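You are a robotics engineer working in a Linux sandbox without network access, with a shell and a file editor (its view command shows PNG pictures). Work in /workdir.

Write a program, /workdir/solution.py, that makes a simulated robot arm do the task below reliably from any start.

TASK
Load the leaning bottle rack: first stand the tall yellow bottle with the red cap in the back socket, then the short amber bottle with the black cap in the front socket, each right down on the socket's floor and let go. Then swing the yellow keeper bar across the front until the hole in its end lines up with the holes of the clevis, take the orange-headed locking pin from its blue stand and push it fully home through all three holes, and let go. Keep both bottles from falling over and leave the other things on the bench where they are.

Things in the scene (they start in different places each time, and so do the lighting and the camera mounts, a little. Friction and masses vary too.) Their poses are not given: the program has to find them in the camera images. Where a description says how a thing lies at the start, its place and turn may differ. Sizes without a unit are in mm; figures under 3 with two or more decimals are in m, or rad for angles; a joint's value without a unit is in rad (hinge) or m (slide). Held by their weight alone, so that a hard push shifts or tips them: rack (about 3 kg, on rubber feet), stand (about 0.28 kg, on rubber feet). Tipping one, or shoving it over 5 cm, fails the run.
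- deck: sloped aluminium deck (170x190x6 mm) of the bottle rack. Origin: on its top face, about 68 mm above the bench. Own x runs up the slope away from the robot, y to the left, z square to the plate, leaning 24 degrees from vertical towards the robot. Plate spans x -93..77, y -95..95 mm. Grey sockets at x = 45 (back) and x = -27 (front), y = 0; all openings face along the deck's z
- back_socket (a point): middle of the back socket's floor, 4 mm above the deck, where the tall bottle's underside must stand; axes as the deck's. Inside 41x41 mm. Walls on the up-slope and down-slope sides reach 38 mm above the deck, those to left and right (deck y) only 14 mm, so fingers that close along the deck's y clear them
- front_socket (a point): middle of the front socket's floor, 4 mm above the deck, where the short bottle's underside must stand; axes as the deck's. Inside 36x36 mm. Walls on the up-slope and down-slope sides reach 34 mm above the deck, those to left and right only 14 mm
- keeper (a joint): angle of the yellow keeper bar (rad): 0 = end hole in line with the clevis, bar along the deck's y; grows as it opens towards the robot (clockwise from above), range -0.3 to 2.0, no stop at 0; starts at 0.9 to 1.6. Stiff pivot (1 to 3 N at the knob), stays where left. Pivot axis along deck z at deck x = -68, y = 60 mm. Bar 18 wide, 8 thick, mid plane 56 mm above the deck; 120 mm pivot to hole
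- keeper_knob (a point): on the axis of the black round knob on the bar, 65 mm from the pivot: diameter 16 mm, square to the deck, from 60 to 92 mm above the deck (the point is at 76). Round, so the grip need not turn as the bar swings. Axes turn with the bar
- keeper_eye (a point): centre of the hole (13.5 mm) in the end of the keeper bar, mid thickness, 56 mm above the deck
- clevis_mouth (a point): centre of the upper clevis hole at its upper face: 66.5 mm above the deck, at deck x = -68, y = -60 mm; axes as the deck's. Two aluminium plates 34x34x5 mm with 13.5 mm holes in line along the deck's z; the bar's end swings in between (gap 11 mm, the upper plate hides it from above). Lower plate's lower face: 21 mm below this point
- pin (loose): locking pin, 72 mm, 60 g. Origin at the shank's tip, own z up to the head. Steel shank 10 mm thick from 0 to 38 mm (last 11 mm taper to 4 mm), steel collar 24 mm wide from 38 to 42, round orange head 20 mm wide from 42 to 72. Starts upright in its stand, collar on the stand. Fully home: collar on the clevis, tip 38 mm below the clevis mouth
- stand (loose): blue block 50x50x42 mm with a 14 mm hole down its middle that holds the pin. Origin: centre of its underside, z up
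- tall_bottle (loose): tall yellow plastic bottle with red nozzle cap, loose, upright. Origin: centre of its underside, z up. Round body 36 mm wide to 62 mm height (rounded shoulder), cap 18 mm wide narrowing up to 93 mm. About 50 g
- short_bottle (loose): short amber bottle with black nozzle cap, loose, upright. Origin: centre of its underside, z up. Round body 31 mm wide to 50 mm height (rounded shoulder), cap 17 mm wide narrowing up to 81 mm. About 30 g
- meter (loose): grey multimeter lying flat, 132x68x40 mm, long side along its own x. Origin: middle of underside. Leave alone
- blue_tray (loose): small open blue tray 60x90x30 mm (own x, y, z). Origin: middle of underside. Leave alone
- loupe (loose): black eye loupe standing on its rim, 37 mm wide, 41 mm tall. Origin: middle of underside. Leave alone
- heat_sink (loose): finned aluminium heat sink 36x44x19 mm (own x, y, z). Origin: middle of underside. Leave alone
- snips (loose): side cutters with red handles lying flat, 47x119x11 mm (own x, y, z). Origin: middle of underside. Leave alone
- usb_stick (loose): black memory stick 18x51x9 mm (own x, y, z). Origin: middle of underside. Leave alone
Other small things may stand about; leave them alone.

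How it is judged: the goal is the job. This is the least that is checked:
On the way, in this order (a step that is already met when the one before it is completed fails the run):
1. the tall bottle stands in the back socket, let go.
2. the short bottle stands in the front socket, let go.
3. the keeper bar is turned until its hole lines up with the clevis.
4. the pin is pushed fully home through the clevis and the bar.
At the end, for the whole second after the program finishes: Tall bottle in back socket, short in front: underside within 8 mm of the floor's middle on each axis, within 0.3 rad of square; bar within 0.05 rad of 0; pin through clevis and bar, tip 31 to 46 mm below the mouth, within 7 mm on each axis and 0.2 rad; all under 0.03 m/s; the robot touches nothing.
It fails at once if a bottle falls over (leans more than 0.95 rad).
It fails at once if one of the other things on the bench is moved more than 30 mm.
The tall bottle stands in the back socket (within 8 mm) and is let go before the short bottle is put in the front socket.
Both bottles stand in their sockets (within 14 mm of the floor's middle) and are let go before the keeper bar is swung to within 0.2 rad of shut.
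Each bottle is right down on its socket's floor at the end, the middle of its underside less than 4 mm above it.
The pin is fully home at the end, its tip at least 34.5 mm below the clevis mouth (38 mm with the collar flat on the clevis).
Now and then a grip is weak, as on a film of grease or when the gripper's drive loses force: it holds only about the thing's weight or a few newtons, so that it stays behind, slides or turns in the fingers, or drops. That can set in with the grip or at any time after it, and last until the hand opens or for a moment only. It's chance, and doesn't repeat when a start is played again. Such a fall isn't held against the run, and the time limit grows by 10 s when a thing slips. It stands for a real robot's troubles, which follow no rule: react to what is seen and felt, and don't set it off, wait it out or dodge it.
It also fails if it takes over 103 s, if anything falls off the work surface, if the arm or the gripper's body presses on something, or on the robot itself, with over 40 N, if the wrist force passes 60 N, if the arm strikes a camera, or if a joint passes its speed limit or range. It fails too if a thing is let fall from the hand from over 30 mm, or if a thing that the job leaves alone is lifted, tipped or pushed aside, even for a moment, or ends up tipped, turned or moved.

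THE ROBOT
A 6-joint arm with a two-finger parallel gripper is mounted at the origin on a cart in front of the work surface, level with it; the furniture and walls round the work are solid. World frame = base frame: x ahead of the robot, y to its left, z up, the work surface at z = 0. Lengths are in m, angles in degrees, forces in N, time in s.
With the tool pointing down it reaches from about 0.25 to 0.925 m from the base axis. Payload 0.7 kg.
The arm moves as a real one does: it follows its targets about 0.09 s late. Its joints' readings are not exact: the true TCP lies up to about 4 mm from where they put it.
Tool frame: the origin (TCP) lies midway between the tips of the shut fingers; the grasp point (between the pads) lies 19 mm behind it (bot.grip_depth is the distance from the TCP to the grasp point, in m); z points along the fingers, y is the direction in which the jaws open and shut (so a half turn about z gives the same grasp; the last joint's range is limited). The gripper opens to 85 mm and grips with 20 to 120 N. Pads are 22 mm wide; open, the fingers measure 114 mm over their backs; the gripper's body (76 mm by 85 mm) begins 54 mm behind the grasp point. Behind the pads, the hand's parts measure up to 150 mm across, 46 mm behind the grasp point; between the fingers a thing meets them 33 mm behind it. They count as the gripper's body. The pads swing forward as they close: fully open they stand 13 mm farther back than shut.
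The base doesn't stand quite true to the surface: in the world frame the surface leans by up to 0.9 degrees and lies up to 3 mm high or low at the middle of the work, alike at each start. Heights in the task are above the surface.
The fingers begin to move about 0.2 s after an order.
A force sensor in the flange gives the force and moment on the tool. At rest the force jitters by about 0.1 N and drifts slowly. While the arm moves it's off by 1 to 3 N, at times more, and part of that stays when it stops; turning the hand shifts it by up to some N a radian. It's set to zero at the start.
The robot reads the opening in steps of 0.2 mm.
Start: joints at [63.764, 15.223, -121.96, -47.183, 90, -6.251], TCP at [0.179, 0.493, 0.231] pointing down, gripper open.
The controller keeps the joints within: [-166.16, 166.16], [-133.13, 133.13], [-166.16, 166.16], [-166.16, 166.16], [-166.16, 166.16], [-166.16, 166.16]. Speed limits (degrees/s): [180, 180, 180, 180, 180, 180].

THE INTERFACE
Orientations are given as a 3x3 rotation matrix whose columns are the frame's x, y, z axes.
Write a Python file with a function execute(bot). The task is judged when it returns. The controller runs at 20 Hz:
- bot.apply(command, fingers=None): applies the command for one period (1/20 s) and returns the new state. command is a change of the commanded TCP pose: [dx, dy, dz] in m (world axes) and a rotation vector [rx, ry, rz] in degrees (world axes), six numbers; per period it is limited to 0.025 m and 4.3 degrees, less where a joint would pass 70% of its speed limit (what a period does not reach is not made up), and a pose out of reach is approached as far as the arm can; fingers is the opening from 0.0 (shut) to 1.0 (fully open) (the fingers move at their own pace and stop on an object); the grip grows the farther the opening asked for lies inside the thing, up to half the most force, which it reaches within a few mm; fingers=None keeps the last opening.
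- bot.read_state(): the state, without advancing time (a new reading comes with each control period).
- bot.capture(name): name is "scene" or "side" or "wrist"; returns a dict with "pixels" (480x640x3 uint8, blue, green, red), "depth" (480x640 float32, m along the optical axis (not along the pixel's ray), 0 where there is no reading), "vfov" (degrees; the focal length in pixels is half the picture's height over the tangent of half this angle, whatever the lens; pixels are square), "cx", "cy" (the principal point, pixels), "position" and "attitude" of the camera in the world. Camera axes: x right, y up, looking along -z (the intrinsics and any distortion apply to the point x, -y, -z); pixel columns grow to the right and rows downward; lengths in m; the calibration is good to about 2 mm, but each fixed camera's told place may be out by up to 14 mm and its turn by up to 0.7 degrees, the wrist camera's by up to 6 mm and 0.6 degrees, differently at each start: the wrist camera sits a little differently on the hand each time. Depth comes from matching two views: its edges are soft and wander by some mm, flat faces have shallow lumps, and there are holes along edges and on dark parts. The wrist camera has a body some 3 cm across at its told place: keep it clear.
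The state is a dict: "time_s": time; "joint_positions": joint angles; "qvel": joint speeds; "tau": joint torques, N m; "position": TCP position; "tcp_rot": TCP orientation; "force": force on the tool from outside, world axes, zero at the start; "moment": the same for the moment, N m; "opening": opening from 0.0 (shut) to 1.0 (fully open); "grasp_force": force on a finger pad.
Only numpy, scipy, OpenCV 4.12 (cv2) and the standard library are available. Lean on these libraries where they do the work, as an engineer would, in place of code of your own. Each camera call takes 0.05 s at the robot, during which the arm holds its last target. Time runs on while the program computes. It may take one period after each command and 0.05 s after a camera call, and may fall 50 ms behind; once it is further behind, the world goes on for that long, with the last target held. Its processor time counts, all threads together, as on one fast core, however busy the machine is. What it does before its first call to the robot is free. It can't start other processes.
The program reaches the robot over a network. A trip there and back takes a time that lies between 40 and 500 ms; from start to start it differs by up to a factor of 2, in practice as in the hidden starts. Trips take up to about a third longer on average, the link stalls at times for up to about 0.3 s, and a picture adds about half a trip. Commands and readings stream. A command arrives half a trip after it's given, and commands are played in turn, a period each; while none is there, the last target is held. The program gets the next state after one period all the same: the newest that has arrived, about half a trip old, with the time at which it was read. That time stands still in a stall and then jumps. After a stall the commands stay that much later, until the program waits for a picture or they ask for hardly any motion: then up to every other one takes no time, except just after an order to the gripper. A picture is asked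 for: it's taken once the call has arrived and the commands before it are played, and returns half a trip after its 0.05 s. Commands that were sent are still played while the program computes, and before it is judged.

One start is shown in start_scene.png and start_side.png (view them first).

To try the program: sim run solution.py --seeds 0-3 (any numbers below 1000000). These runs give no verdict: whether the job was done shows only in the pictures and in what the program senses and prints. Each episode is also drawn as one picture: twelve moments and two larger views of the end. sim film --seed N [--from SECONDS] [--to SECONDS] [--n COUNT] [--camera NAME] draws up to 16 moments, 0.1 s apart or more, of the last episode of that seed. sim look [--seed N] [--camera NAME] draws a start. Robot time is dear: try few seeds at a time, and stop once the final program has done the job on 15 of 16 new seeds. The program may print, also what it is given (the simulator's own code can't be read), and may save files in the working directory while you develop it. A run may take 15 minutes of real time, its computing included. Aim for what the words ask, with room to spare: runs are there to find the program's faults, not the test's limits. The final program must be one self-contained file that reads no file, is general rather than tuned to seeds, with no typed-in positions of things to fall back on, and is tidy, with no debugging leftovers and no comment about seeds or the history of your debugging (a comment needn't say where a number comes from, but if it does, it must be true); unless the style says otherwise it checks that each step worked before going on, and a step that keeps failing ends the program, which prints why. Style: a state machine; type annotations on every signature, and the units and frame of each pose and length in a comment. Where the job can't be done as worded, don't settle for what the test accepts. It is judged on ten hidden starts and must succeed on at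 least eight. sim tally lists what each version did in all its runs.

View /workdir/start_scene.png

View /workdir/start_side.png

```bash
cd /workdir; ls -la; sim --help; sim run --help; sim film --help; sim look --help; nproc; python3 -V
```

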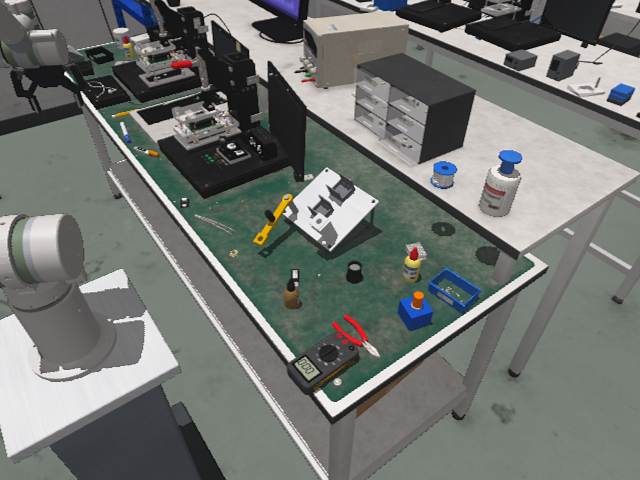

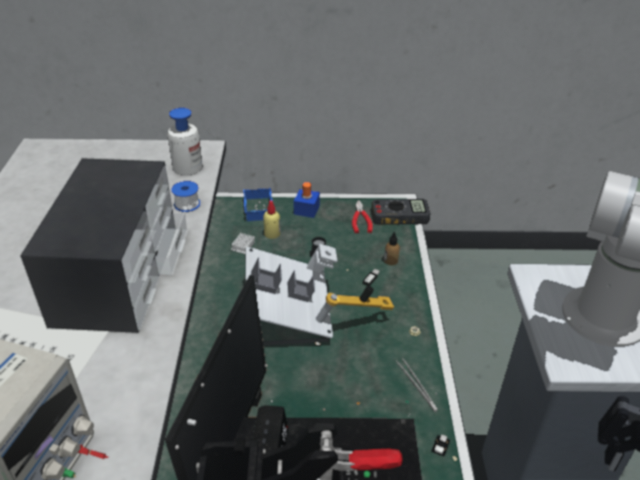

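```text
total 752
drwxr-xr-x  3 agent agent   4096 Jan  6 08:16 .
drwxr-xr-x 23 root  root    4096 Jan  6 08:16 ..
drwxr-xr-x  2 agent agent   4096 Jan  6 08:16 pics
-rw-r--r--  1 agent agent 445409 Jan  1  1970 start_scene.png
-rw-r--r--  1 agent agent 310519 Jan  1  1970 start_side.png
usage: sim [-h] {run,look,film,tally} ...

positional arguments:
  {run,look,film,tally}

options:
  -h, --help            show this help message and exit
usage: sim run [-h] [--seeds SEEDS] [--film] program

positional arguments:
  program

options:
  -h, --help     show this help message and exit
  --seeds SEEDS
  --film
usage: sim film [-h] [--seed SEED] [--from START] [--to STOP] [--n N]
                [--camera CAMERA]

options:
  -h, --help       show this help message and exit
  --seed SEED
  --from START
  --to STOP
  --n N
  --camera CAMERA
usage: sim look [-h] [--seed SEED] [--camera CAMERA]

options:
  -h, --help       show this help message and exit
  --seed SEED
  --camera CAMERA
4
Python 3.13.15
```

```bash
cd /workdir; for s in 1 2 3; do sim look --seed $s; done; sim look --seed 1 --camera wrist; ls pics; sim tally; python3 -c "import matplotlib, PIL"
```

```text
picture: /workdir/pics/look_1.png
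picture: /workdir/pics/look_2.png
picture: /workdir/pics/look_3.png
picture: /workdir/pics/look_4.png
look_1.png
look_2.png
look_3.png
look_4.png
no runs yet
Traceback (most recent call last):
  File "<string>", line 1, in <module>
    import matplotlib, PIL
ModuleNotFoundError: No module named 'matplotlib'
```

View /workdir/pics/look_1.png

View /workdir/pics/look_2.png

View /workdir/pics/look_3.png

View /workdir/pics/look_4.png

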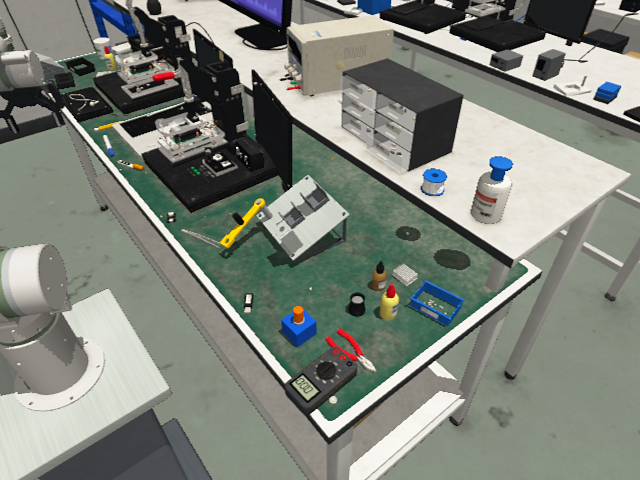

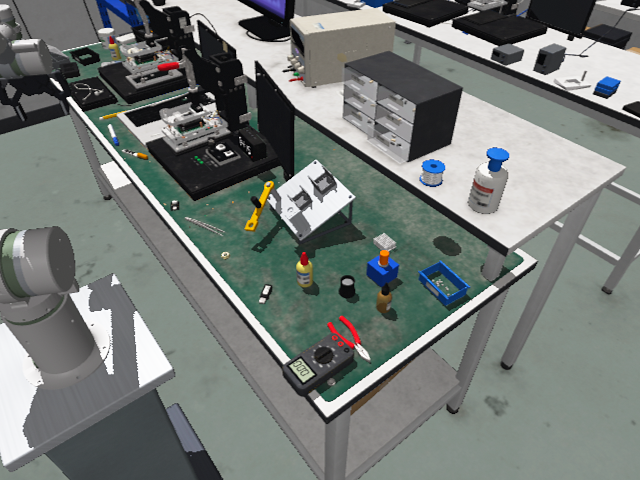

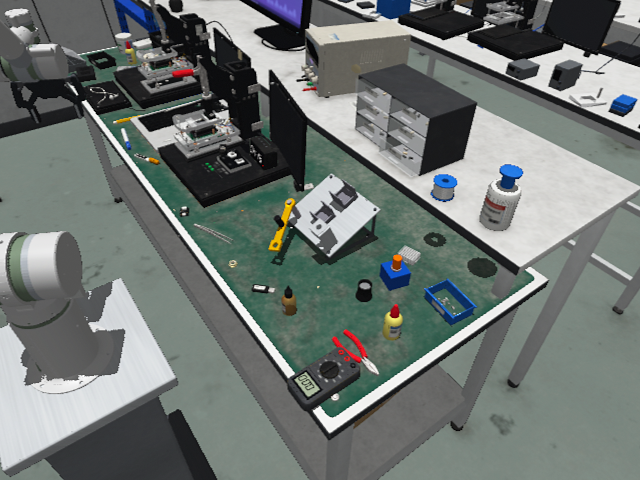

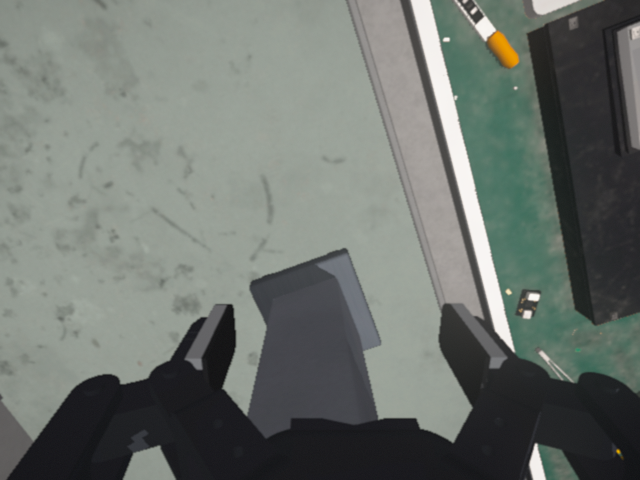

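```bash
cd /workdir; mkdir -p data; cat > probe0.py <<'E'
import numpy as np, pickle, time
def execute(bot):
    s=bot.read_state(); print(s, bot.grip_depth, [a for a in dir(bot) if not a.startswith('_')])
    d={}
    for n in ("scene","side","wrist"):
        c=bot.capture(n); d[n]=c
        print(n,{k:v for k,v in c.items() if k not in("pixels","depth")}, bot.read_state()["time_s"])
    d['s']=s
    pickle.dump(d,open(f"data/p0_{int(time.time()*10)%100000}.pkl","wb"))
E
sim run probe0.py --seeds 0-1; ls data
```

```text
seed 0: ran (1.9 s)
  peaks (forces smoothed over 0.04 s; joint_speed as a share of its limit): {'wrist_N': 0.02, 'joint_speed': 0.0}
  printed:
    {'time_s': 0.0, 'joint_positions': array([  63.76460812,   15.25258118, -121.98643807,  -47.16211932,
             90.00036124,   -6.25119995]), 'qvel': array([ 0.09208411, -0.0505004 , -0.15305291, -0.04067835, -0.15031334,
           -0.01074643]), 'tau': array([-9.98971968e-02, -1.66891308e+01,  1.14184004e+01, -2.53821665e+00,
           -9.80968745e-03,  8.46182640e-03]), 'position': array([0.17928646, 0.49309756, 0.23079049]), 'tcp_rot': array([[ 3.41760471e-01,  9.39786902e-01, -5.98969109e-04],
           [ 9.39786147e-01, -3.41760962e-01, -1.20110793e-03],
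           [-1.33348976e-03, -1.52411658e-04, -9.99999099e-01]]), 'force': array([0., 0., 0.]), 'moment': array([-4.96448958e-05, -6.98519544e-04,  4.22541737e-04]), 'grasp_force': 0.0, 'opening': 1.0003747072599531} 0.0187 ['PlanningError', 'apply', 'capture', 'grip_depth', 'read_state']
    scene {'vfov': 53.71383776692537, 'cx': 324.9163890821437, 'cy': 240.68515347319573, 'position': array([ 0.07821695, -0.73112289,  0.80032841]), 'attitude': array([[ 0.77882928,  0.44709104, -0.43992563],
           [-0.62620214,  0.51397863, -0.58625664],
           [-0.03599772,  0.73207621,  0.68027097]])} 0.15
    side {'vfov': 40.63654355891298, 'cx': 315.8248619154522, 'cy': 243.02578990437405, 'position': array([0.54681715, 0.92059245, 0.9097818 ]), 'attitude': array([[-9.99992798e-01, -2.42385859e-05,  3.79506910e-03],
           [ 2.98302522e-03, -6.23220467e-01,  7.82040505e-01],
           [ 2.34620918e-03,  7.82046194e-01,  6.23216051e-01]])} 0.35
    wrist {'vfov': 68.71298775384876, 'cx': 314.841079896302, 'cy': 233.36207079117946, 'position': array([0.19415265, 0.5704057 , 0.37331379]), 'attitude': array([[ 9.39545497e-01,  3.26090481e-01,  1.04495250e-01],
           [-3.42422920e-01,  8.95524549e-01,  2.84222317e-01],
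           [-8.95869532e-04, -3.02821366e-01,  9.53046913e-01]])} 0.55
seed 1: ran (1.97 s)
  peaks (forces smoothed over 0.04 s; joint_speed as a share of its limit): {'wrist_N': 0.02, 'joint_speed': 0.0}
  printed:
    {'time_s': 0.0, 'joint_positions': array([  63.76470882,   15.25267347, -121.98657851,  -47.16221956,
             90.00038969,   -6.25093358]), 'qvel': array([-0.02478237,  0.03188232, -0.1281273 ,  0.02262376,  0.17488959,
            0.13671222]), 'tau': array([-9.53714491e-02, -1.67164979e+01,  1.14287297e+01, -2.53511729e+00,
            1.32525153e-02,  1.95486704e-02]), 'position': array([0.17928514, 0.4930972 , 0.23078896]), 'tcp_rot': array([[ 3.41763187e-01,  9.39785914e-01, -6.00434574e-04],
           [ 9.39785156e-01, -3.41763680e-01, -1.20296370e-03],
           [-1.33573507e-03, -1.53150792e-04, -9.99999096e-01]]), 'force': array([0., 0., 0.]), 'moment': array([0.00809624, 0.00539718, 0.00305075]), 'grasp_force': 0.0, 'opening': 1.0003747072599531} 0.0187 ['PlanningError', 'apply', 'capture', 'grip_depth', 'read_state']
    scene {'vfov': 53.71383776692537, 'cx': 324.9163890821437, 'cy': 240.68515347319573, 'position': array([ 0.09781449, -0.71040255,  0.79519698]), 'attitude': array([[ 0.78459708,  0.42307437, -0.45322786],
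           [-0.61994123,  0.52476627, -0.58334658],
           [-0.00896029,  0.73866667,  0.67401133]])} 0.1667
    side {'vfov': 40.63654355891298, 'cx': 315.8248619154522, 'cy': 243.02578990437405, 'position': array([0.56478688, 0.92475854, 0.93382283]), 'attitude': array([[-0.99974246, -0.01150194,  0.01956339],
           [ 0.02243731, -0.63026977,  0.77605192],
           [ 0.00340411,  0.776291  ,  0.63036553]])} 0.3917
    wrist {'vfov': 68.71298775384876, 'cx': 314.841079896302, 'cy': 233.36207079117946, 'position': array([0.19415278, 0.5704054 , 0.3733097 ]), 'attitude': array([[ 9.39545425e-01,  3.26090555e-01,  1.04495663e-01],
           [-3.42423116e-01,  8.95524514e-01,  2.84222192e-01],
           [-8.96255623e-04, -3.02821391e-01,  9.53046904e-01]])} 0.6083
2 run
p0_35889.pkl
p0_35895.pkl
```

```bash
cd /workdir; cat > util.py <<'E'
import numpy as np, cv2, pickle, glob
def cloud(c):
    f=240/np.tan(np.radians(c['vfov'])/2)
    v,u=np.mgrid[:480,:640]; d=c['depth']
    P=np.stack([(u-c['cx'])/f*d,-(v-c['cy'])/f*d,-d],-1)
    return P@c['attitude'].T+c['position']
def top(c,x0=0.2,x1=1.0,y0=-0.5,y1=0.6,s=800,zmax=0.3,r=1):
    P=cloud(c)[c['depth']>0]; col=c['pixels'][c['depth']>0]
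    m=(P[:,2]>-0.03)&(P[:,2]<0.6); P=P[m];col=col[m]
    o=np.argsort(P[:,2]);P=P[o];col=col[o]
    H,W=int((x1-x0)*s),int((y1-y0)*s)
    a=np.zeros((H,W,3),np.uint8);b=a.copy()
    hc=cv2.applyColorMap(np.clip(P[:,2]/zmax*255,0,255).astype(np.uint8)[:,None],cv2.COLORMAP_TURBO)[:,0]
    for di in range(r+1):
      for dj in range(r+1):
        i=((x1-P[:,0])*s).astype(int)+di;j=((y1-P[:,1])*s).astype(int)+dj
        k=(i>=0)&(i<H)&(j>=0)&(j<W)
        a[i[k],j[k]]=col[k];b[i[k],j[k]]=hc[k]
    for im in(a,b):
        for x in np.arange(np.ceil(x0*10)/10,x1,.1): cv2.line(im,(0,int((x1-x)*s)),(W,int((x1-x)*s)),(90,90,90));cv2.putText(im,f"{x:.1f}",(0,int((x1-x)*s)),0,.4,(255,255,255))
        for y in np.arange(np.ceil(y0*10)/10,y1,.1): cv2.line(im,(int((y1-y)*s),0),(int((y1-y)*s),H),(90,90,90));cv2.putText(im,f"{y:.1f}",(int((y1-y)*s),10),0,.4,(255,255,255))
    return np.hstack([a,b])
E
python3 -c "
from util import *
d=pickle.load(open(sorted(glob.glob('data/p0*'))[0],'rb'))
cv2.imwrite('pics/t.png',np.vstack([top(d['scene']),top(d['side'])]))
s=d['s'];w=d['wrist']
print(s['tcp_rot'].T@(w['position']-s['position']), s['tcp_rot'].T@w['attitude'])
cv2.imwrite('pics/d.png',np.hstack([cv2.applyColorMap(np.clip(d[n]['depth']/m*255,0,255).astype(np.uint8),cv2.COLORMAP_TURBO) for n,m in(('scene',2),('wrist',.5))]))
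"
```

View /workdir/pics/t.png

View /workdir/pics/d.png

```text
[ 0.07754394 -0.01247057 -0.14262254] [[-7.00925311e-04  9.53450882e-01  3.01547550e-01]
 [ 9.99999478e-01  4.43933733e-04  9.20769994e-04]
 [ 7.44041834e-04  3.01548038e-01 -9.53450695e-01]]
```

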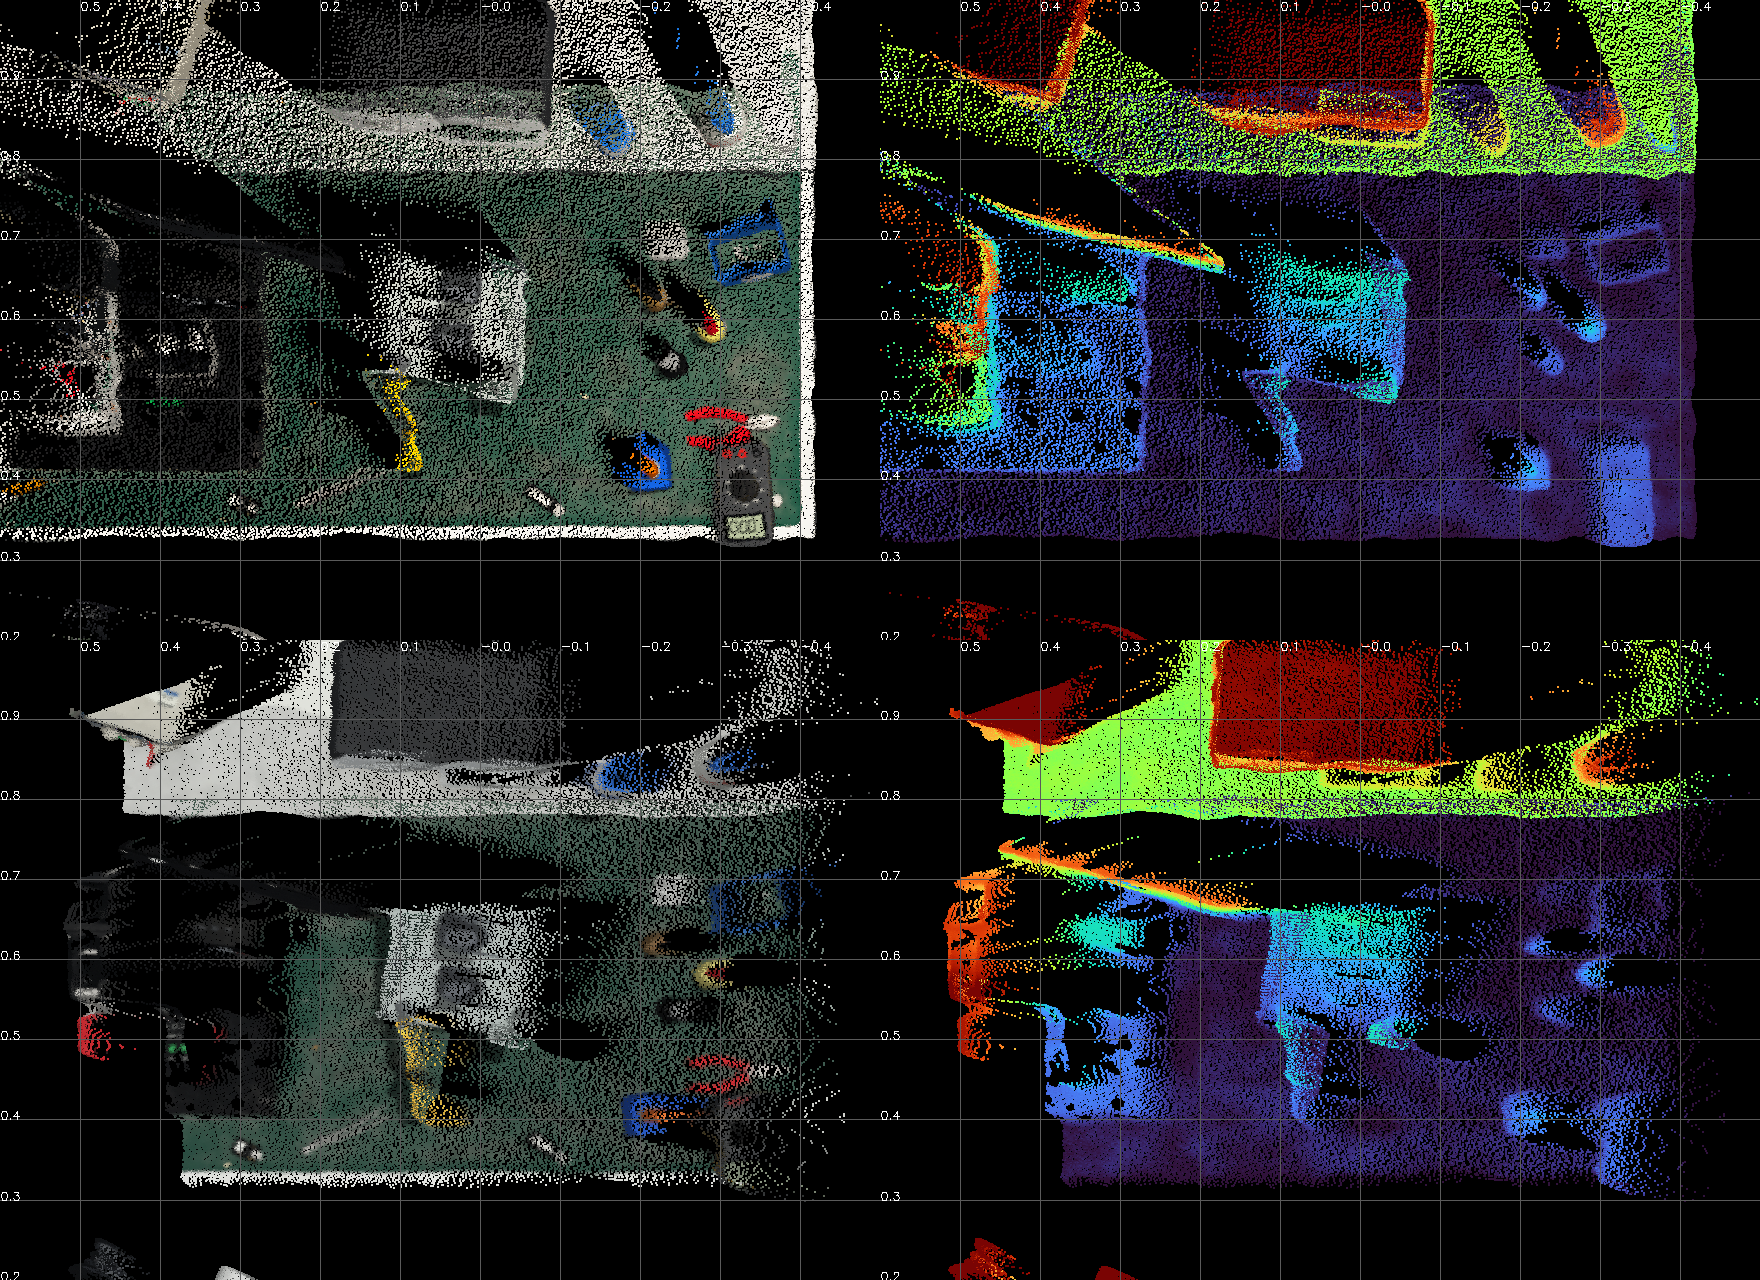

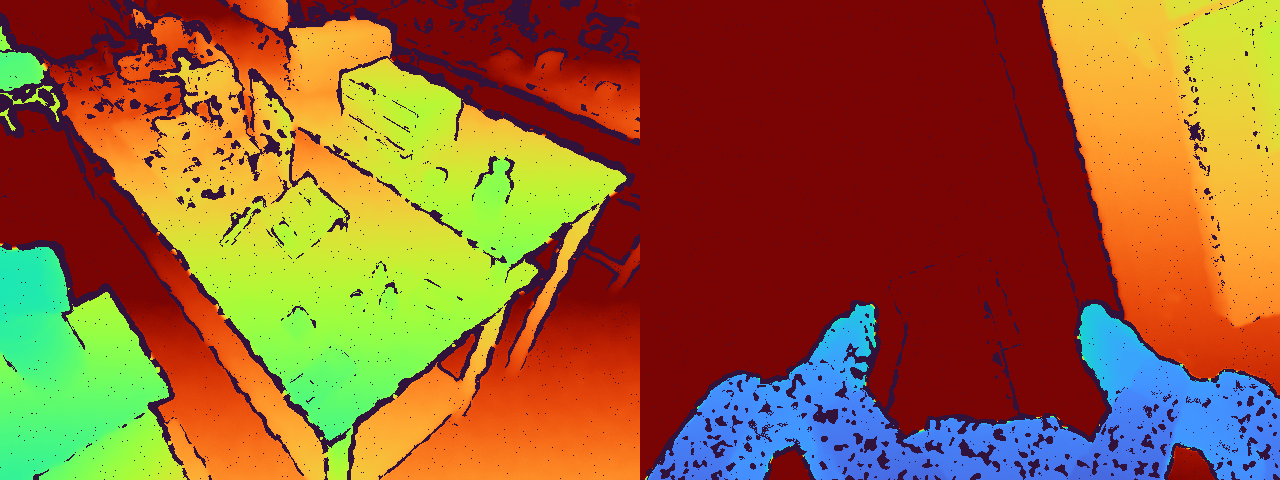

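```bash
cd /workdir; cat > probe1.py <<'E'
import numpy as np, pickle, time
from scipy.spatial.transform import Rotation as Ro
def tool(yaw,tilt=0):
    return Ro.from_euler('ZY',[yaw,-tilt],degrees=True).as_matrix()@np.diag([1,-1,-1])
def execute(bot):
    s=bot.read_state(); P=s['position'].copy(); R=s['tcp_rot'].copy(); log=[]; caps=[]
    def ap(c,f=None):
        s=bot.apply(c,f); log.append((s,P.copy())); return s
    def move(p,r,f=None,v=.3,w=60):
        nonlocal P,R
        p=np.array(p,float); d=p-P; rv=Ro.from_matrix(r@R.T).as_rotvec(degrees=True)
        n=int(max(np.linalg.norm(d)/v,np.linalg.norm(rv)/w,.3)*1.5*20)
        t=np.linspace(0,1,n+1); k=np.diff(t*t*(3-2*t))
        for a in k:
            P=P+d*a; ap(np.r_[d*a,rv*a],f)
        R=r
        for i in range(5): ap(np.zeros(6))
    def cap(n='wrist'):
        c=bot.capture(n); c['s']=bot.read_state(); c['name']=n; caps.append(c); s=c['s']
        print(n,round(s['time_s'],2),(s['position']-P).round(4),s['joint_positions'].round(1),s['force'].round(1),round(s['opening'],3))
    cap('scene');cap('side');cap()
    move([.40,.05,.27],tool(0,0)); cap()
    move([.50,.04,.22],tool(0,24)); cap()
    move([.47,.0,.19],tool(0,24)); cap()
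    move([.50,-.22,.25],tool(0)); cap()
    move([.50,-.22,.15],tool(0),.5); cap()
    move([.50,-.22,.15],tool(-90),0); cap()
    move([.50,-.22,.15],tool(-150),1); cap()
    pickle.dump((caps,log),open(f"data/p1_{int(time.time()*10)%1000000}.pkl","wb"))
E
sim run probe1.py --seeds 0-2; python3 -c "
from util import *
caps,log=pickle.load(open(sorted(glob.glob('data/p1*'))[0],'rb'))
im=[c['pixels'] for c in caps[2:]]+[caps[0]['pixels']]
cv2.imwrite('pics/t.png',np.vstack([np.hstack(im[i:i+3]) for i in (0,3,6)]))
"
```

View /workdir/pics/t.png

```text
seed 0: ran (13.92 s)
  peaks (forces smoothed over 0.04 s; joint_speed as a share of its limit): {'wrist_N': 2.1, 'joint_speed': 0.7}
  printed:
    scene 0.15 [-0. -0. -0.] [  63.8   15.3 -122.   -47.2   90.    -6.3] [-0.   0.1 -0.1] 1.0
    side 0.35 [-0.  0.  0.] [  63.8   15.3 -122.   -47.2   90.    -6.3] [0.1 0.3 0.1] 1.0
    wrist 0.55 [-0.  0. -0.] [  63.8   15.3 -122.   -47.2   90.    -6.3] [-0.1 -0.3 -0.1] 1.0
    wrist 3.46 [-0.0001  0.0002  0.0005] [  -1.    -3.1 -134.8  -41.8   90.    -1. ] [ 4.9 -5.4  0.3] 1.0
    wrist 4.51 [-0.0038  0.0011  0.0016] [  -2.2   20.4 -143.4  -96.5   90.8   -2. ] [ 5.4 -6.2  2.4] 1.0
    wrist 5.42 [-0.0044  0.0002  0.0043] [  -8.6   25.4 -150.4 -108.6   93.3   -7.8] [ 5.1 -5.6  2.9] 1.0
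    wrist 7.03 [-0.005   0.002   0.0024] [ -29.6   14.9 -116.8  -40.7   89.5  -29.7] [ 5.2 -5.6 -1.1] 1.0
    wrist 7.93 [-0.0042  0.0004  0.0019] [ -29.7   26.2 -123.6  -58.7   89.4  -29.7] [ 6.4 -5.  -0.4] 0.5
    wrist 10.62 [-0.0047  0.0007  0.0031] [ -30.3   26.  -124.1  -59.6   91.    59.7] [ -0.4 -14.   -0. ] 0.0
    wrist 12.57 [-0.0047  0.0002  0.0042] [ -30.4   26.  -125.   -61.8   91.   119.7] [ -7.4 -11.   -0. ] 1.0
seed 1: ran (14.14 s)
  peaks (forces smoothed over 0.04 s; joint_speed as a share of its limit): {'wrist_N': 2.1, 'joint_speed': 0.7}
  printed:
    scene 0.17 [-0.  0.  0.] [  63.8   15.3 -122.   -47.2   90.    -6.3] [-0.   0.2 -0.1] 1.0
    side 0.39 [-0. -0. -0.] [  63.8   15.3 -122.   -47.2   90.    -6.3] [-0.1 -0.  -0.1] 1.0
    wrist 0.61 [ 0. -0.  0.] [  63.8   15.3 -122.   -47.2   90.    -6.3] [-0.   0.1 -0.4] 1.0
    wrist 3.54 [-0.      0.0002  0.0005] [  -1.    -3.1 -134.8  -41.8   90.    -1. ] [-5.8  0.9 -0.5] 1.0
    wrist 4.62 [-0.0039  0.0012  0.0018] [  -2.2   20.4 -143.4  -96.5   90.8   -2.1] [-6.4 -0.3 -1.2] 1.0
    wrist 5.55 [-0.0044  0.0002  0.0043] [  -8.6   25.4 -150.4 -108.6   93.3   -7.8] [-6.3  0.4 -0.7] 1.0
    wrist 7.19 [-0.0049  0.0019  0.0025] [ -29.6   14.9 -116.8  -40.7   89.5  -29.7] [-5.9  0.4 -0.1] 1.0
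    wrist 8.12 [-0.0042  0.0004  0.0018] [ -29.7   26.2 -123.6  -58.7   89.4  -29.7] [-4.6  0.   0.7] 0.5
    wrist 10.8 [-0.0047  0.0007  0.0031] [ -30.3   26.  -124.1  -59.6   91.    59.7] [-6.5  7.2  0.1] 0.0
    wrist 12.78 [-0.0047  0.0002  0.0043] [ -30.4   26.  -125.   -61.8   91.   119.7] [-3.   9.8  0.8] 1.0
seed 2: ran (14.42 s)
  peaks (forces smoothed over 0.04 s; joint_speed as a share of its limit): {'wrist_N': 2.09, 'joint_speed': 0.7}
  printed:
    scene 0.17 [ 0. -0. -0.] [  63.8   15.3 -122.   -47.2   90.    -6.3] [-0.  -0.3  0.1] 1.0
    side 0.43 [ 0. -0. -0.] [  63.8   15.3 -122.   -47.2   90.    -6.3] [-0.1 -0.  -0.1] 1.0
    wrist 0.68 [ 0. -0.  0.] [  63.8   15.3 -122.   -47.2   90.    -6.3] [0.2 0.2 0.2] 1.0
    wrist 3.64 [-0.      0.0002  0.0005] [  -1.    -3.1 -134.8  -41.8   90.    -1. ] [-1.3 -1.3  0.7] 1.0
    wrist 4.75 [-0.0039  0.0012  0.0018] [  -2.2   20.4 -143.4  -96.5   90.8   -2.1] [-1.7 -1.1 -0.1] 1.0
    wrist 5.71 [-0.0044  0.0002  0.0042] [  -8.6   25.4 -150.4 -108.6   93.3   -7.8] [-1.5 -1.5  0.7] 1.0
    wrist 7.37 [-0.0049  0.002   0.0025] [ -29.6   14.9 -116.8  -40.7   89.5  -29.7] [-2.4 -0.1 -0.1] 1.0
    wrist 8.33 [-0.0042  0.0006  0.0017] [ -29.7   26.2 -123.6  -58.7   89.4  -29.7] [-1.9 -1.4 -0.1] 0.5
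    wrist 11.03 [-0.0048  0.0005  0.0031] [ -30.4   26.  -124.1  -59.6   91.    59.7] [-2.6 -0.1 -0.3] 0.0
    wrist 13.05 [-0.0045  0.0006  0.0043] [ -30.4   26.  -125.   -61.8   91.   119.7] [-2.2  2.2 -0.2] 1.0
seed 0 drawn, picture: /workdir/pics/film_5_0.png
seed 1 drawn, picture: /workdir/pics/film_5_1.png
seed 2 drawn, picture: /workdir/pics/film_5_2.png
3 run
```

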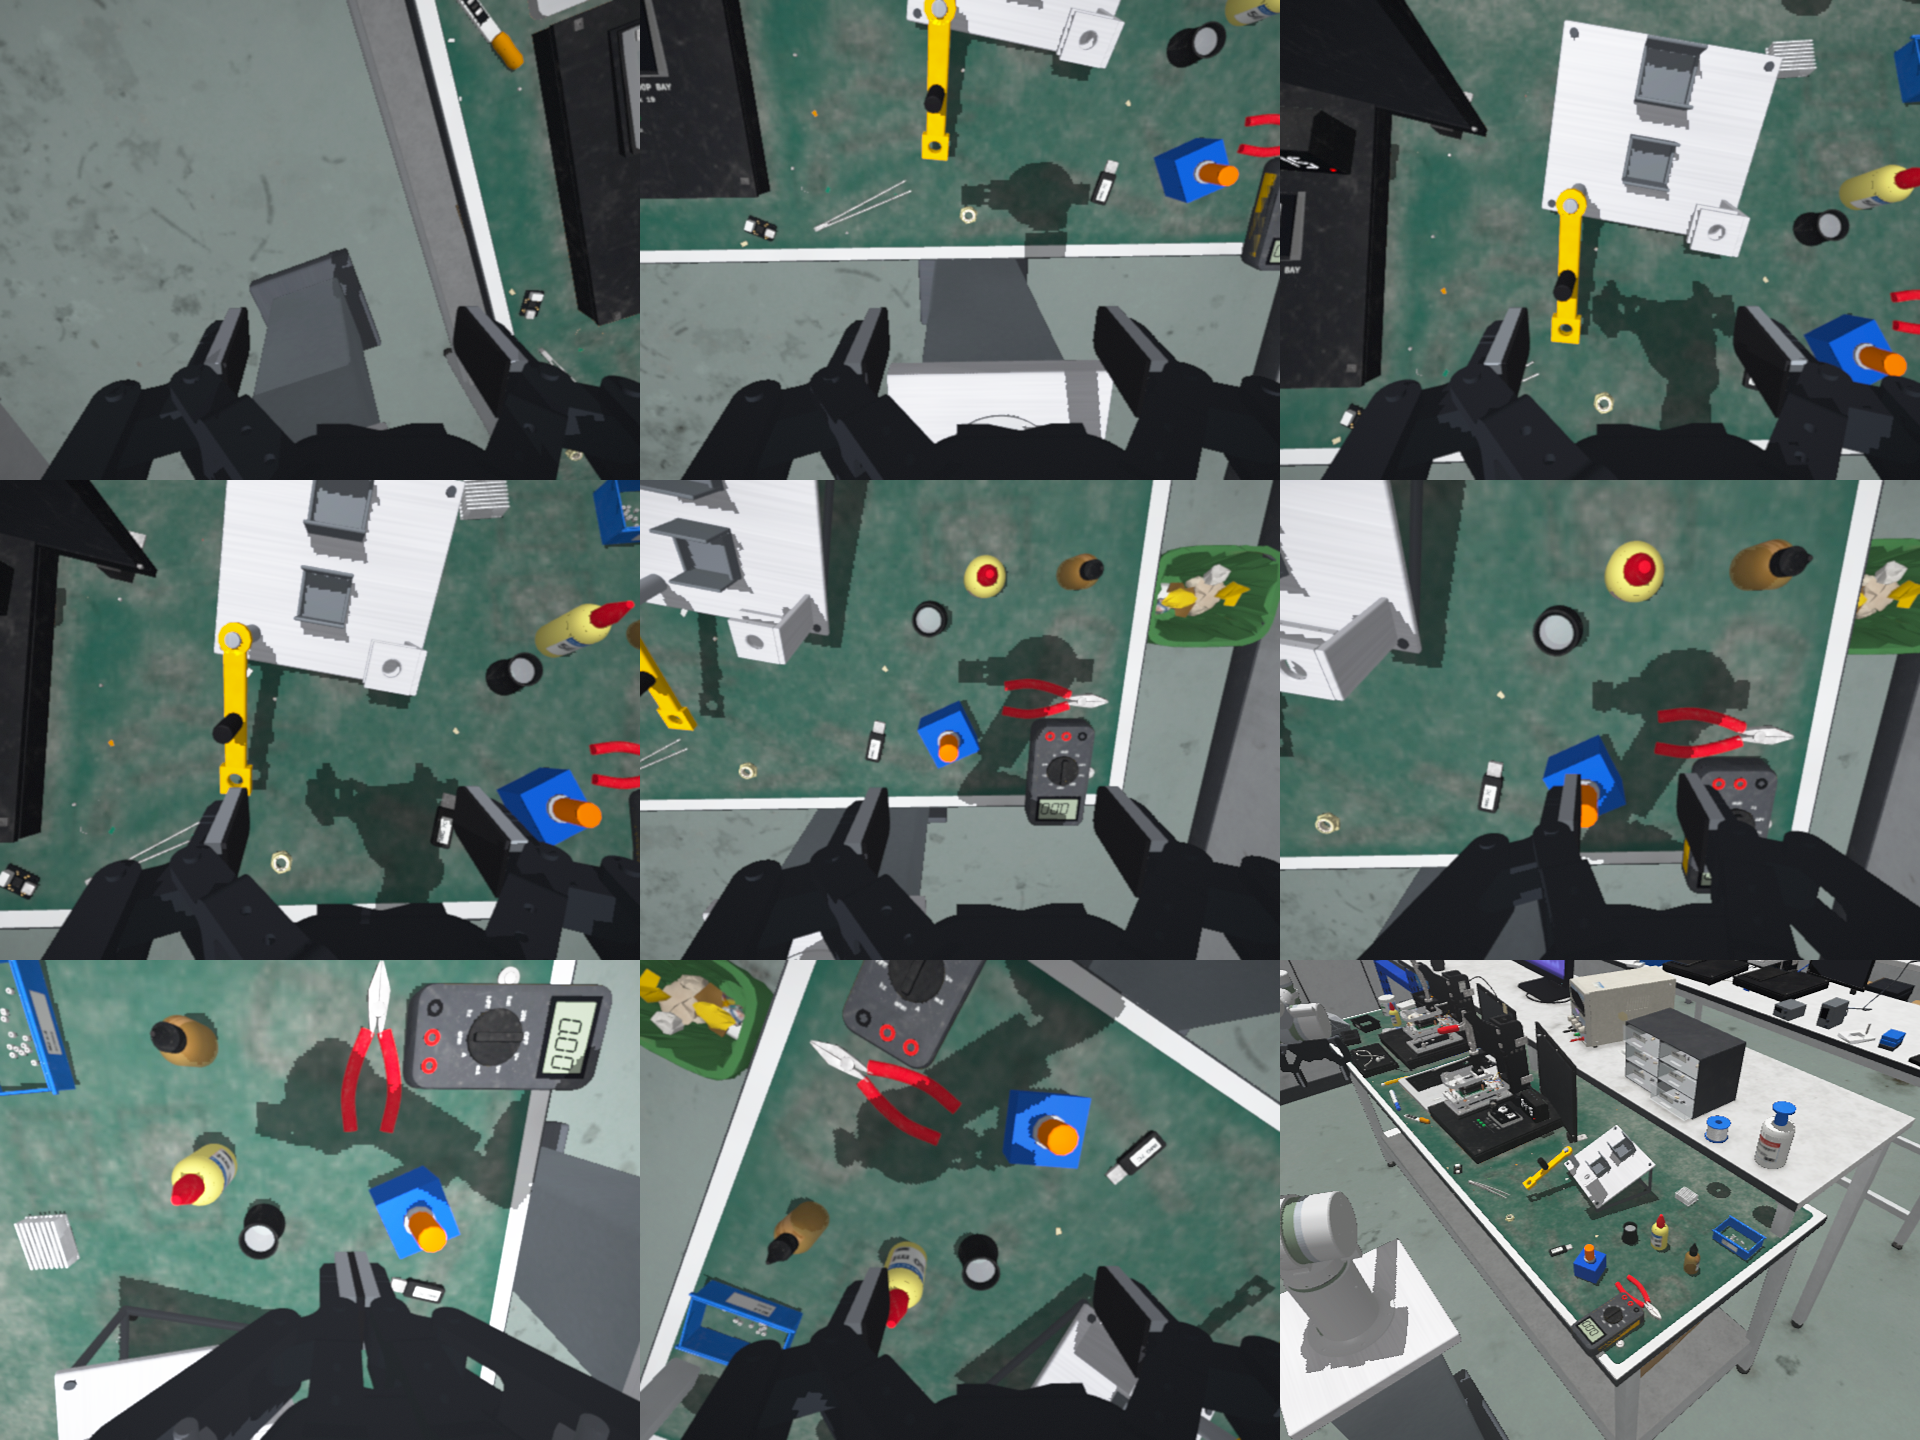

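View /workdir/pics/film_5_0.png

```bash
cd /workdir; cat > kin.py <<'E'
from util import *
from scipy.spatial.transform import Rotation as Ro
from scipy.optimize import least_squares
caps,log=pickle.load(open(sorted(glob.glob('data/p1*'))[0],'rb'))
Q=np.array([s['joint_positions'] for s,_ in log]);P=np.array([s['position'] for s,_ in log]);R=np.array([s['tcp_rot'] for s,_ in log])
# product of exponentials
def fk(x,q):
    h,a2,a3,d4,d5,d6,a1,e=x
    rz=lambda a:Ro.from_euler('z',a[:,None],degrees=True); ry=lambda a:Ro.from_euler('y',a[:,None],degrees=True)
    r=rz(q[:,0]);p=r.apply([a1,0,h]); r=r*ry(q[:,1]);p=p+r.apply([0,0,a2]); r=r*ry(-q[:,2]);p=p+r.apply([e,d4,a3])
    r=r*ry(q[:,3]); p=p+r.apply([0,0,d5]); r=r*rz(S*(q[:,4]-90)); p=p+r.apply([d6,0,0])
    r=r*Ro.from_euler('x',q[:,5:6],degrees=True)*Ro.from_matrix([[0,0,1],[0,-1,0],[1,0,0]])
    return p,r
for S in(1,-1):
    r=least_squares(lambda x:(fk(x,Q)[0]-P).ravel(),[.2,.4,.4,.05,.1,.25,0,0]); print(S,r.x.round(4),np.abs(r.fun).max(), np.degrees((fk(r.x,Q)[1].inv()*Ro.from_matrix(R)).magnitude().max()))
for s,p in log[45:85]: print(round(s['time_s'],2),(s['position']-p).round(4),s['qvel'].round(0),s['force'].round(1))
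E
python3 kin.py
```

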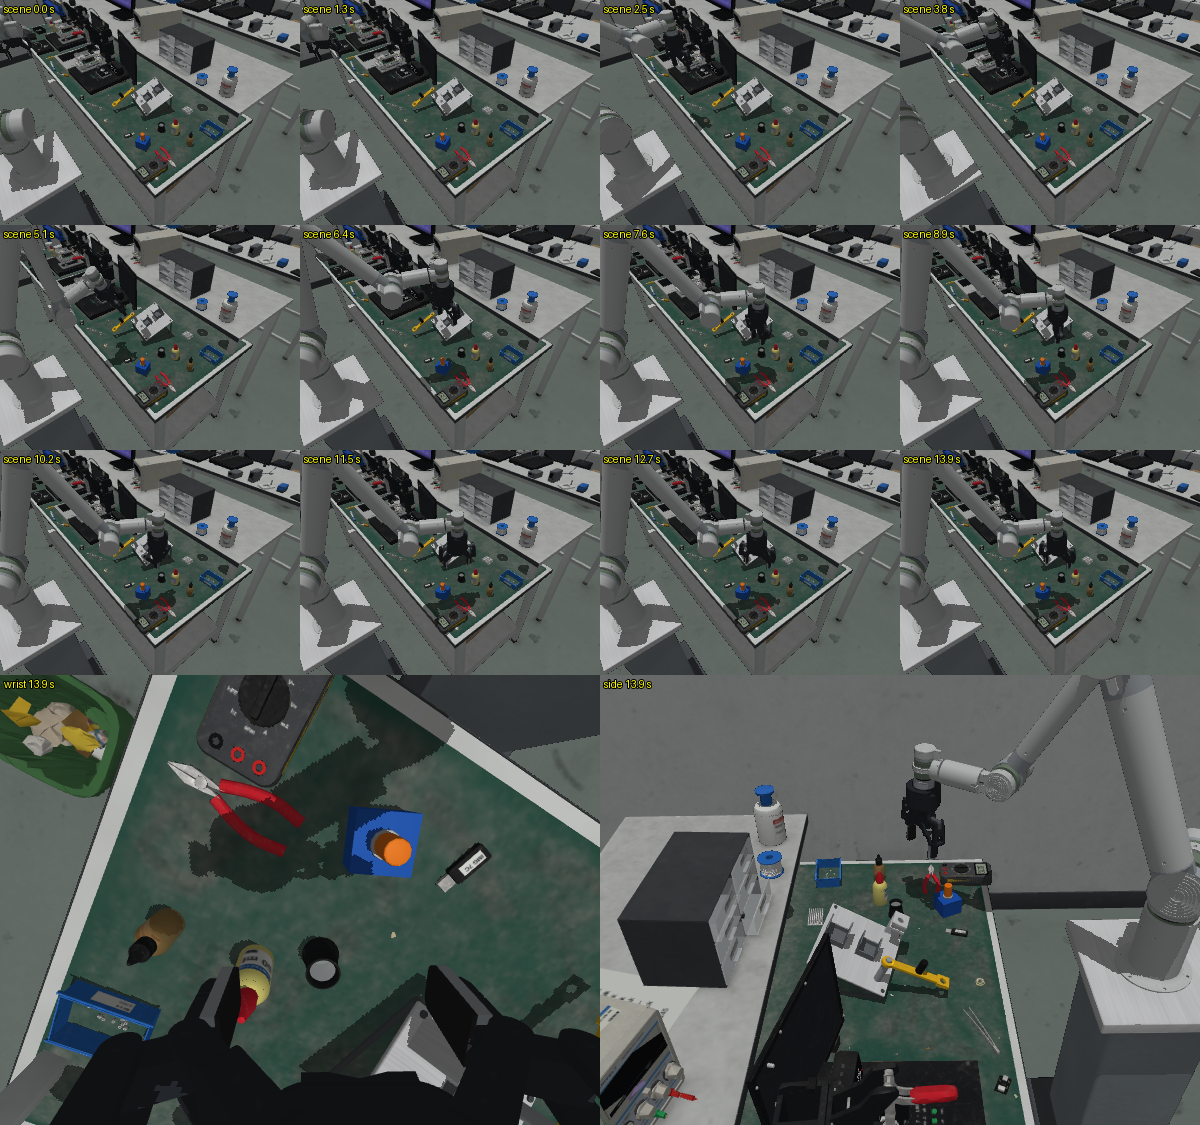

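```text
1 [ 0.2548  0.4607  0.3438  0.0572  0.1672  0.2158 -0.     -0.    ] 4.440892098500626e-16 8.830125868896035e-12
-1 [ 0.1989  0.439   0.316   0.0617  0.1828  0.1749 -0.0104 -0.0225] 0.02439970384215759 8.787664738392415
2.85 [-0.0117  0.0186 -0.    ] [-20.   4.   6.   2.  -0.  -0.] [ 5.9 -6.7  0.5]
2.9 [-0.01    0.0151  0.0003] [-17.   4.   6.   2.  -0.   2.] [ 6.3 -6.2  0.2]
2.95 [-0.0081  0.0115  0.0006] [-14.   4.   6.   3.  -0.   1.] [ 6.  -5.3  0.7]
3.0 [-0.0058  0.0077  0.0008] [-11.   4.   6.   2.  -0.   1.] [ 5.1 -7.4 -0. ]
3.05 [-0.0036  0.0044  0.001 ] [-8.  4.  5.  1.  0.  1.] [ 6.4 -6.5  0.2]
3.1 [-0.002  0.002  0.001] [-5.  3.  3.  1. -0.  1.] [ 6.2 -5.   0.1]
3.15 [-0.001   0.0007  0.0009] [-3.  2.  2.  1. -0.  0.] [ 5.7 -6.3 -1. ]
3.2 [-0.0006  0.0002  0.0008] [-1.  1.  1.  0.  0. -0.] [ 5.3 -6.2 -0.2]
3.25 [-0.0004  0.0002  0.0006] [ 0.  1.  1.  0. -0.  0.] [ 5.6 -5.9  0.3]
3.51 [-0.002   0.0004  0.0015] [-0.  0.  0. -0.  0. -0.] [ 5.  -5.4 -0.1]
3.56 [-0.0074  0.0009  0.0042] [-0.  0. -0.  0. -0. -0.] [ 4.7 -5.5  0.2]
3.61 [-0.0156  0.0017  0.0083] [ 0.  1. -0.  0. -0. -0.] [ 4.5 -5.4 -0.3]
3.66 [-0.0245  0.0027  0.0135] [  0.   5.  -0. -22.   0.   0.] [ 3.5 -6.1 -1.7]
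3.71 [-0.0305  0.0038  0.0204] [ -0.  14.  -9. -55.  -0.   0.] [ 5.  -6.6  1. ]
3.76 [-0.0358  0.0045  0.0251] [ -1.  22. -16. -72.   0.  -1.] [ 6.  -6.   2.2]
3.81 [-0.0403  0.005   0.0276] [ -2.  33. -22. -98.   1.  -2.] [ 5.6 -6.4  0. ]
3.86 [-0.0421  0.0052  0.0289] [  -3.   43.  -24. -117.    1.   -2.] [ 5.6 -5.7  1.1]
3.91 [-0.0418  0.0052  0.0284] [  -3.   50.  -23. -123.    2.   -3.] [ 6.5 -5.4  0.4]
3.96 [-0.0394  0.005   0.0265] [  -3.   55.  -21. -125.    2.   -2.] [ 4.7 -4.6  1.1]
4.01 [-0.0342  0.0044  0.0234] [  -3.   58.  -17. -125.    2.   -2.] [ 5.3 -4.5  1.4]
4.06 [-0.0257  0.0035  0.0188] [  -3.   60.  -14. -121.    2.   -2.] [ 5.6 -6.3  4.3]
4.11 [-0.0165  0.0025  0.013 ] [  -2.   56.  -10. -103.    2.   -2.] [ 6.6 -6.4  3.3]
4.16 [-0.0094  0.0017  0.0075] [ -2.  43.  -6. -73.   1.  -1.] [ 5.9 -8.4  1.5]
4.21 [-0.0052  0.0011  0.003 ] [ -1.  24.  -3. -37.   1.  -1.] [ 6.9 -6.1  2. ]
4.26 [-0.0034  0.0009  0.0008] [ -0.   8.  -1. -13.   1.  -0.] [ 6.4 -6.9  2.1]
4.31 [-0.0028  0.0009  0.0011] [ 0. -0. -1. -6.  1. -1.] [ 5.5 -6.   1.4]
4.56 [-0.003   0.0025  0.003 ] [ 0. -1. -0. -0.  0. -0.] [ 5.6 -5.4  2.4]
4.61 [-0.0004  0.0062  0.006 ] [-0. -1. -0. -0.  0. -0.] [ 4.9 -5.6  2.7]
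4.66 [0.0035 0.0113 0.0103] [-1. -0. -1. -2.  1. -1.] [ 5.2 -6.   2.6]
4.71 [0.0077 0.017  0.0152] [-4.  0. -5. -9.  2. -5.] [ 5.8 -5.5  3.3]
4.76 [0.0113 0.0215 0.0205] [ -9.   3. -12. -20.   4.  -9.] [ 6.1 -5.5  2.9]
4.81 [0.0132 0.0238 0.0239] [-14.   8. -17. -28.   6. -13.] [ 5.6 -5.9  3.5]
4.86 [0.0131 0.0237 0.0243] [-17.  12. -19. -30.   6. -14.] [ 6.  -6.6  2.6]
4.91 [0.0115 0.0216 0.0226] [-19.  15. -21. -36.   7. -17.] [ 6.8 -5.8  3.2]
4.96 [0.0079 0.0167 0.019 ] [-20.  17. -21. -37.   7. -17.] [ 5.3 -5.7  3.4]
5.01 [0.0034 0.0106 0.0141] [-18.  17. -19. -34.   6. -15.] [ 6.3 -6.6  2.6]
5.06 [-0.0006  0.0054  0.0098] [-14.  14. -14. -25.   5. -11.] [ 5.3 -7.3  1.5]
5.11 [-0.0033  0.0019  0.0067] [ -8.   9.  -7. -14.   3.  -6.] [ 3.5 -6.5  1.4]
5.16 [-0.0044  0.0003  0.005 ] [-2.  4. -2. -5.  1. -2.] [ 3.8 -6.8  1.6]
5.21 [-0.0045  0.0001  0.0047] [ 0.  1.  0. -2.  1. -1.] [ 4.8 -6.4  3. ]
```

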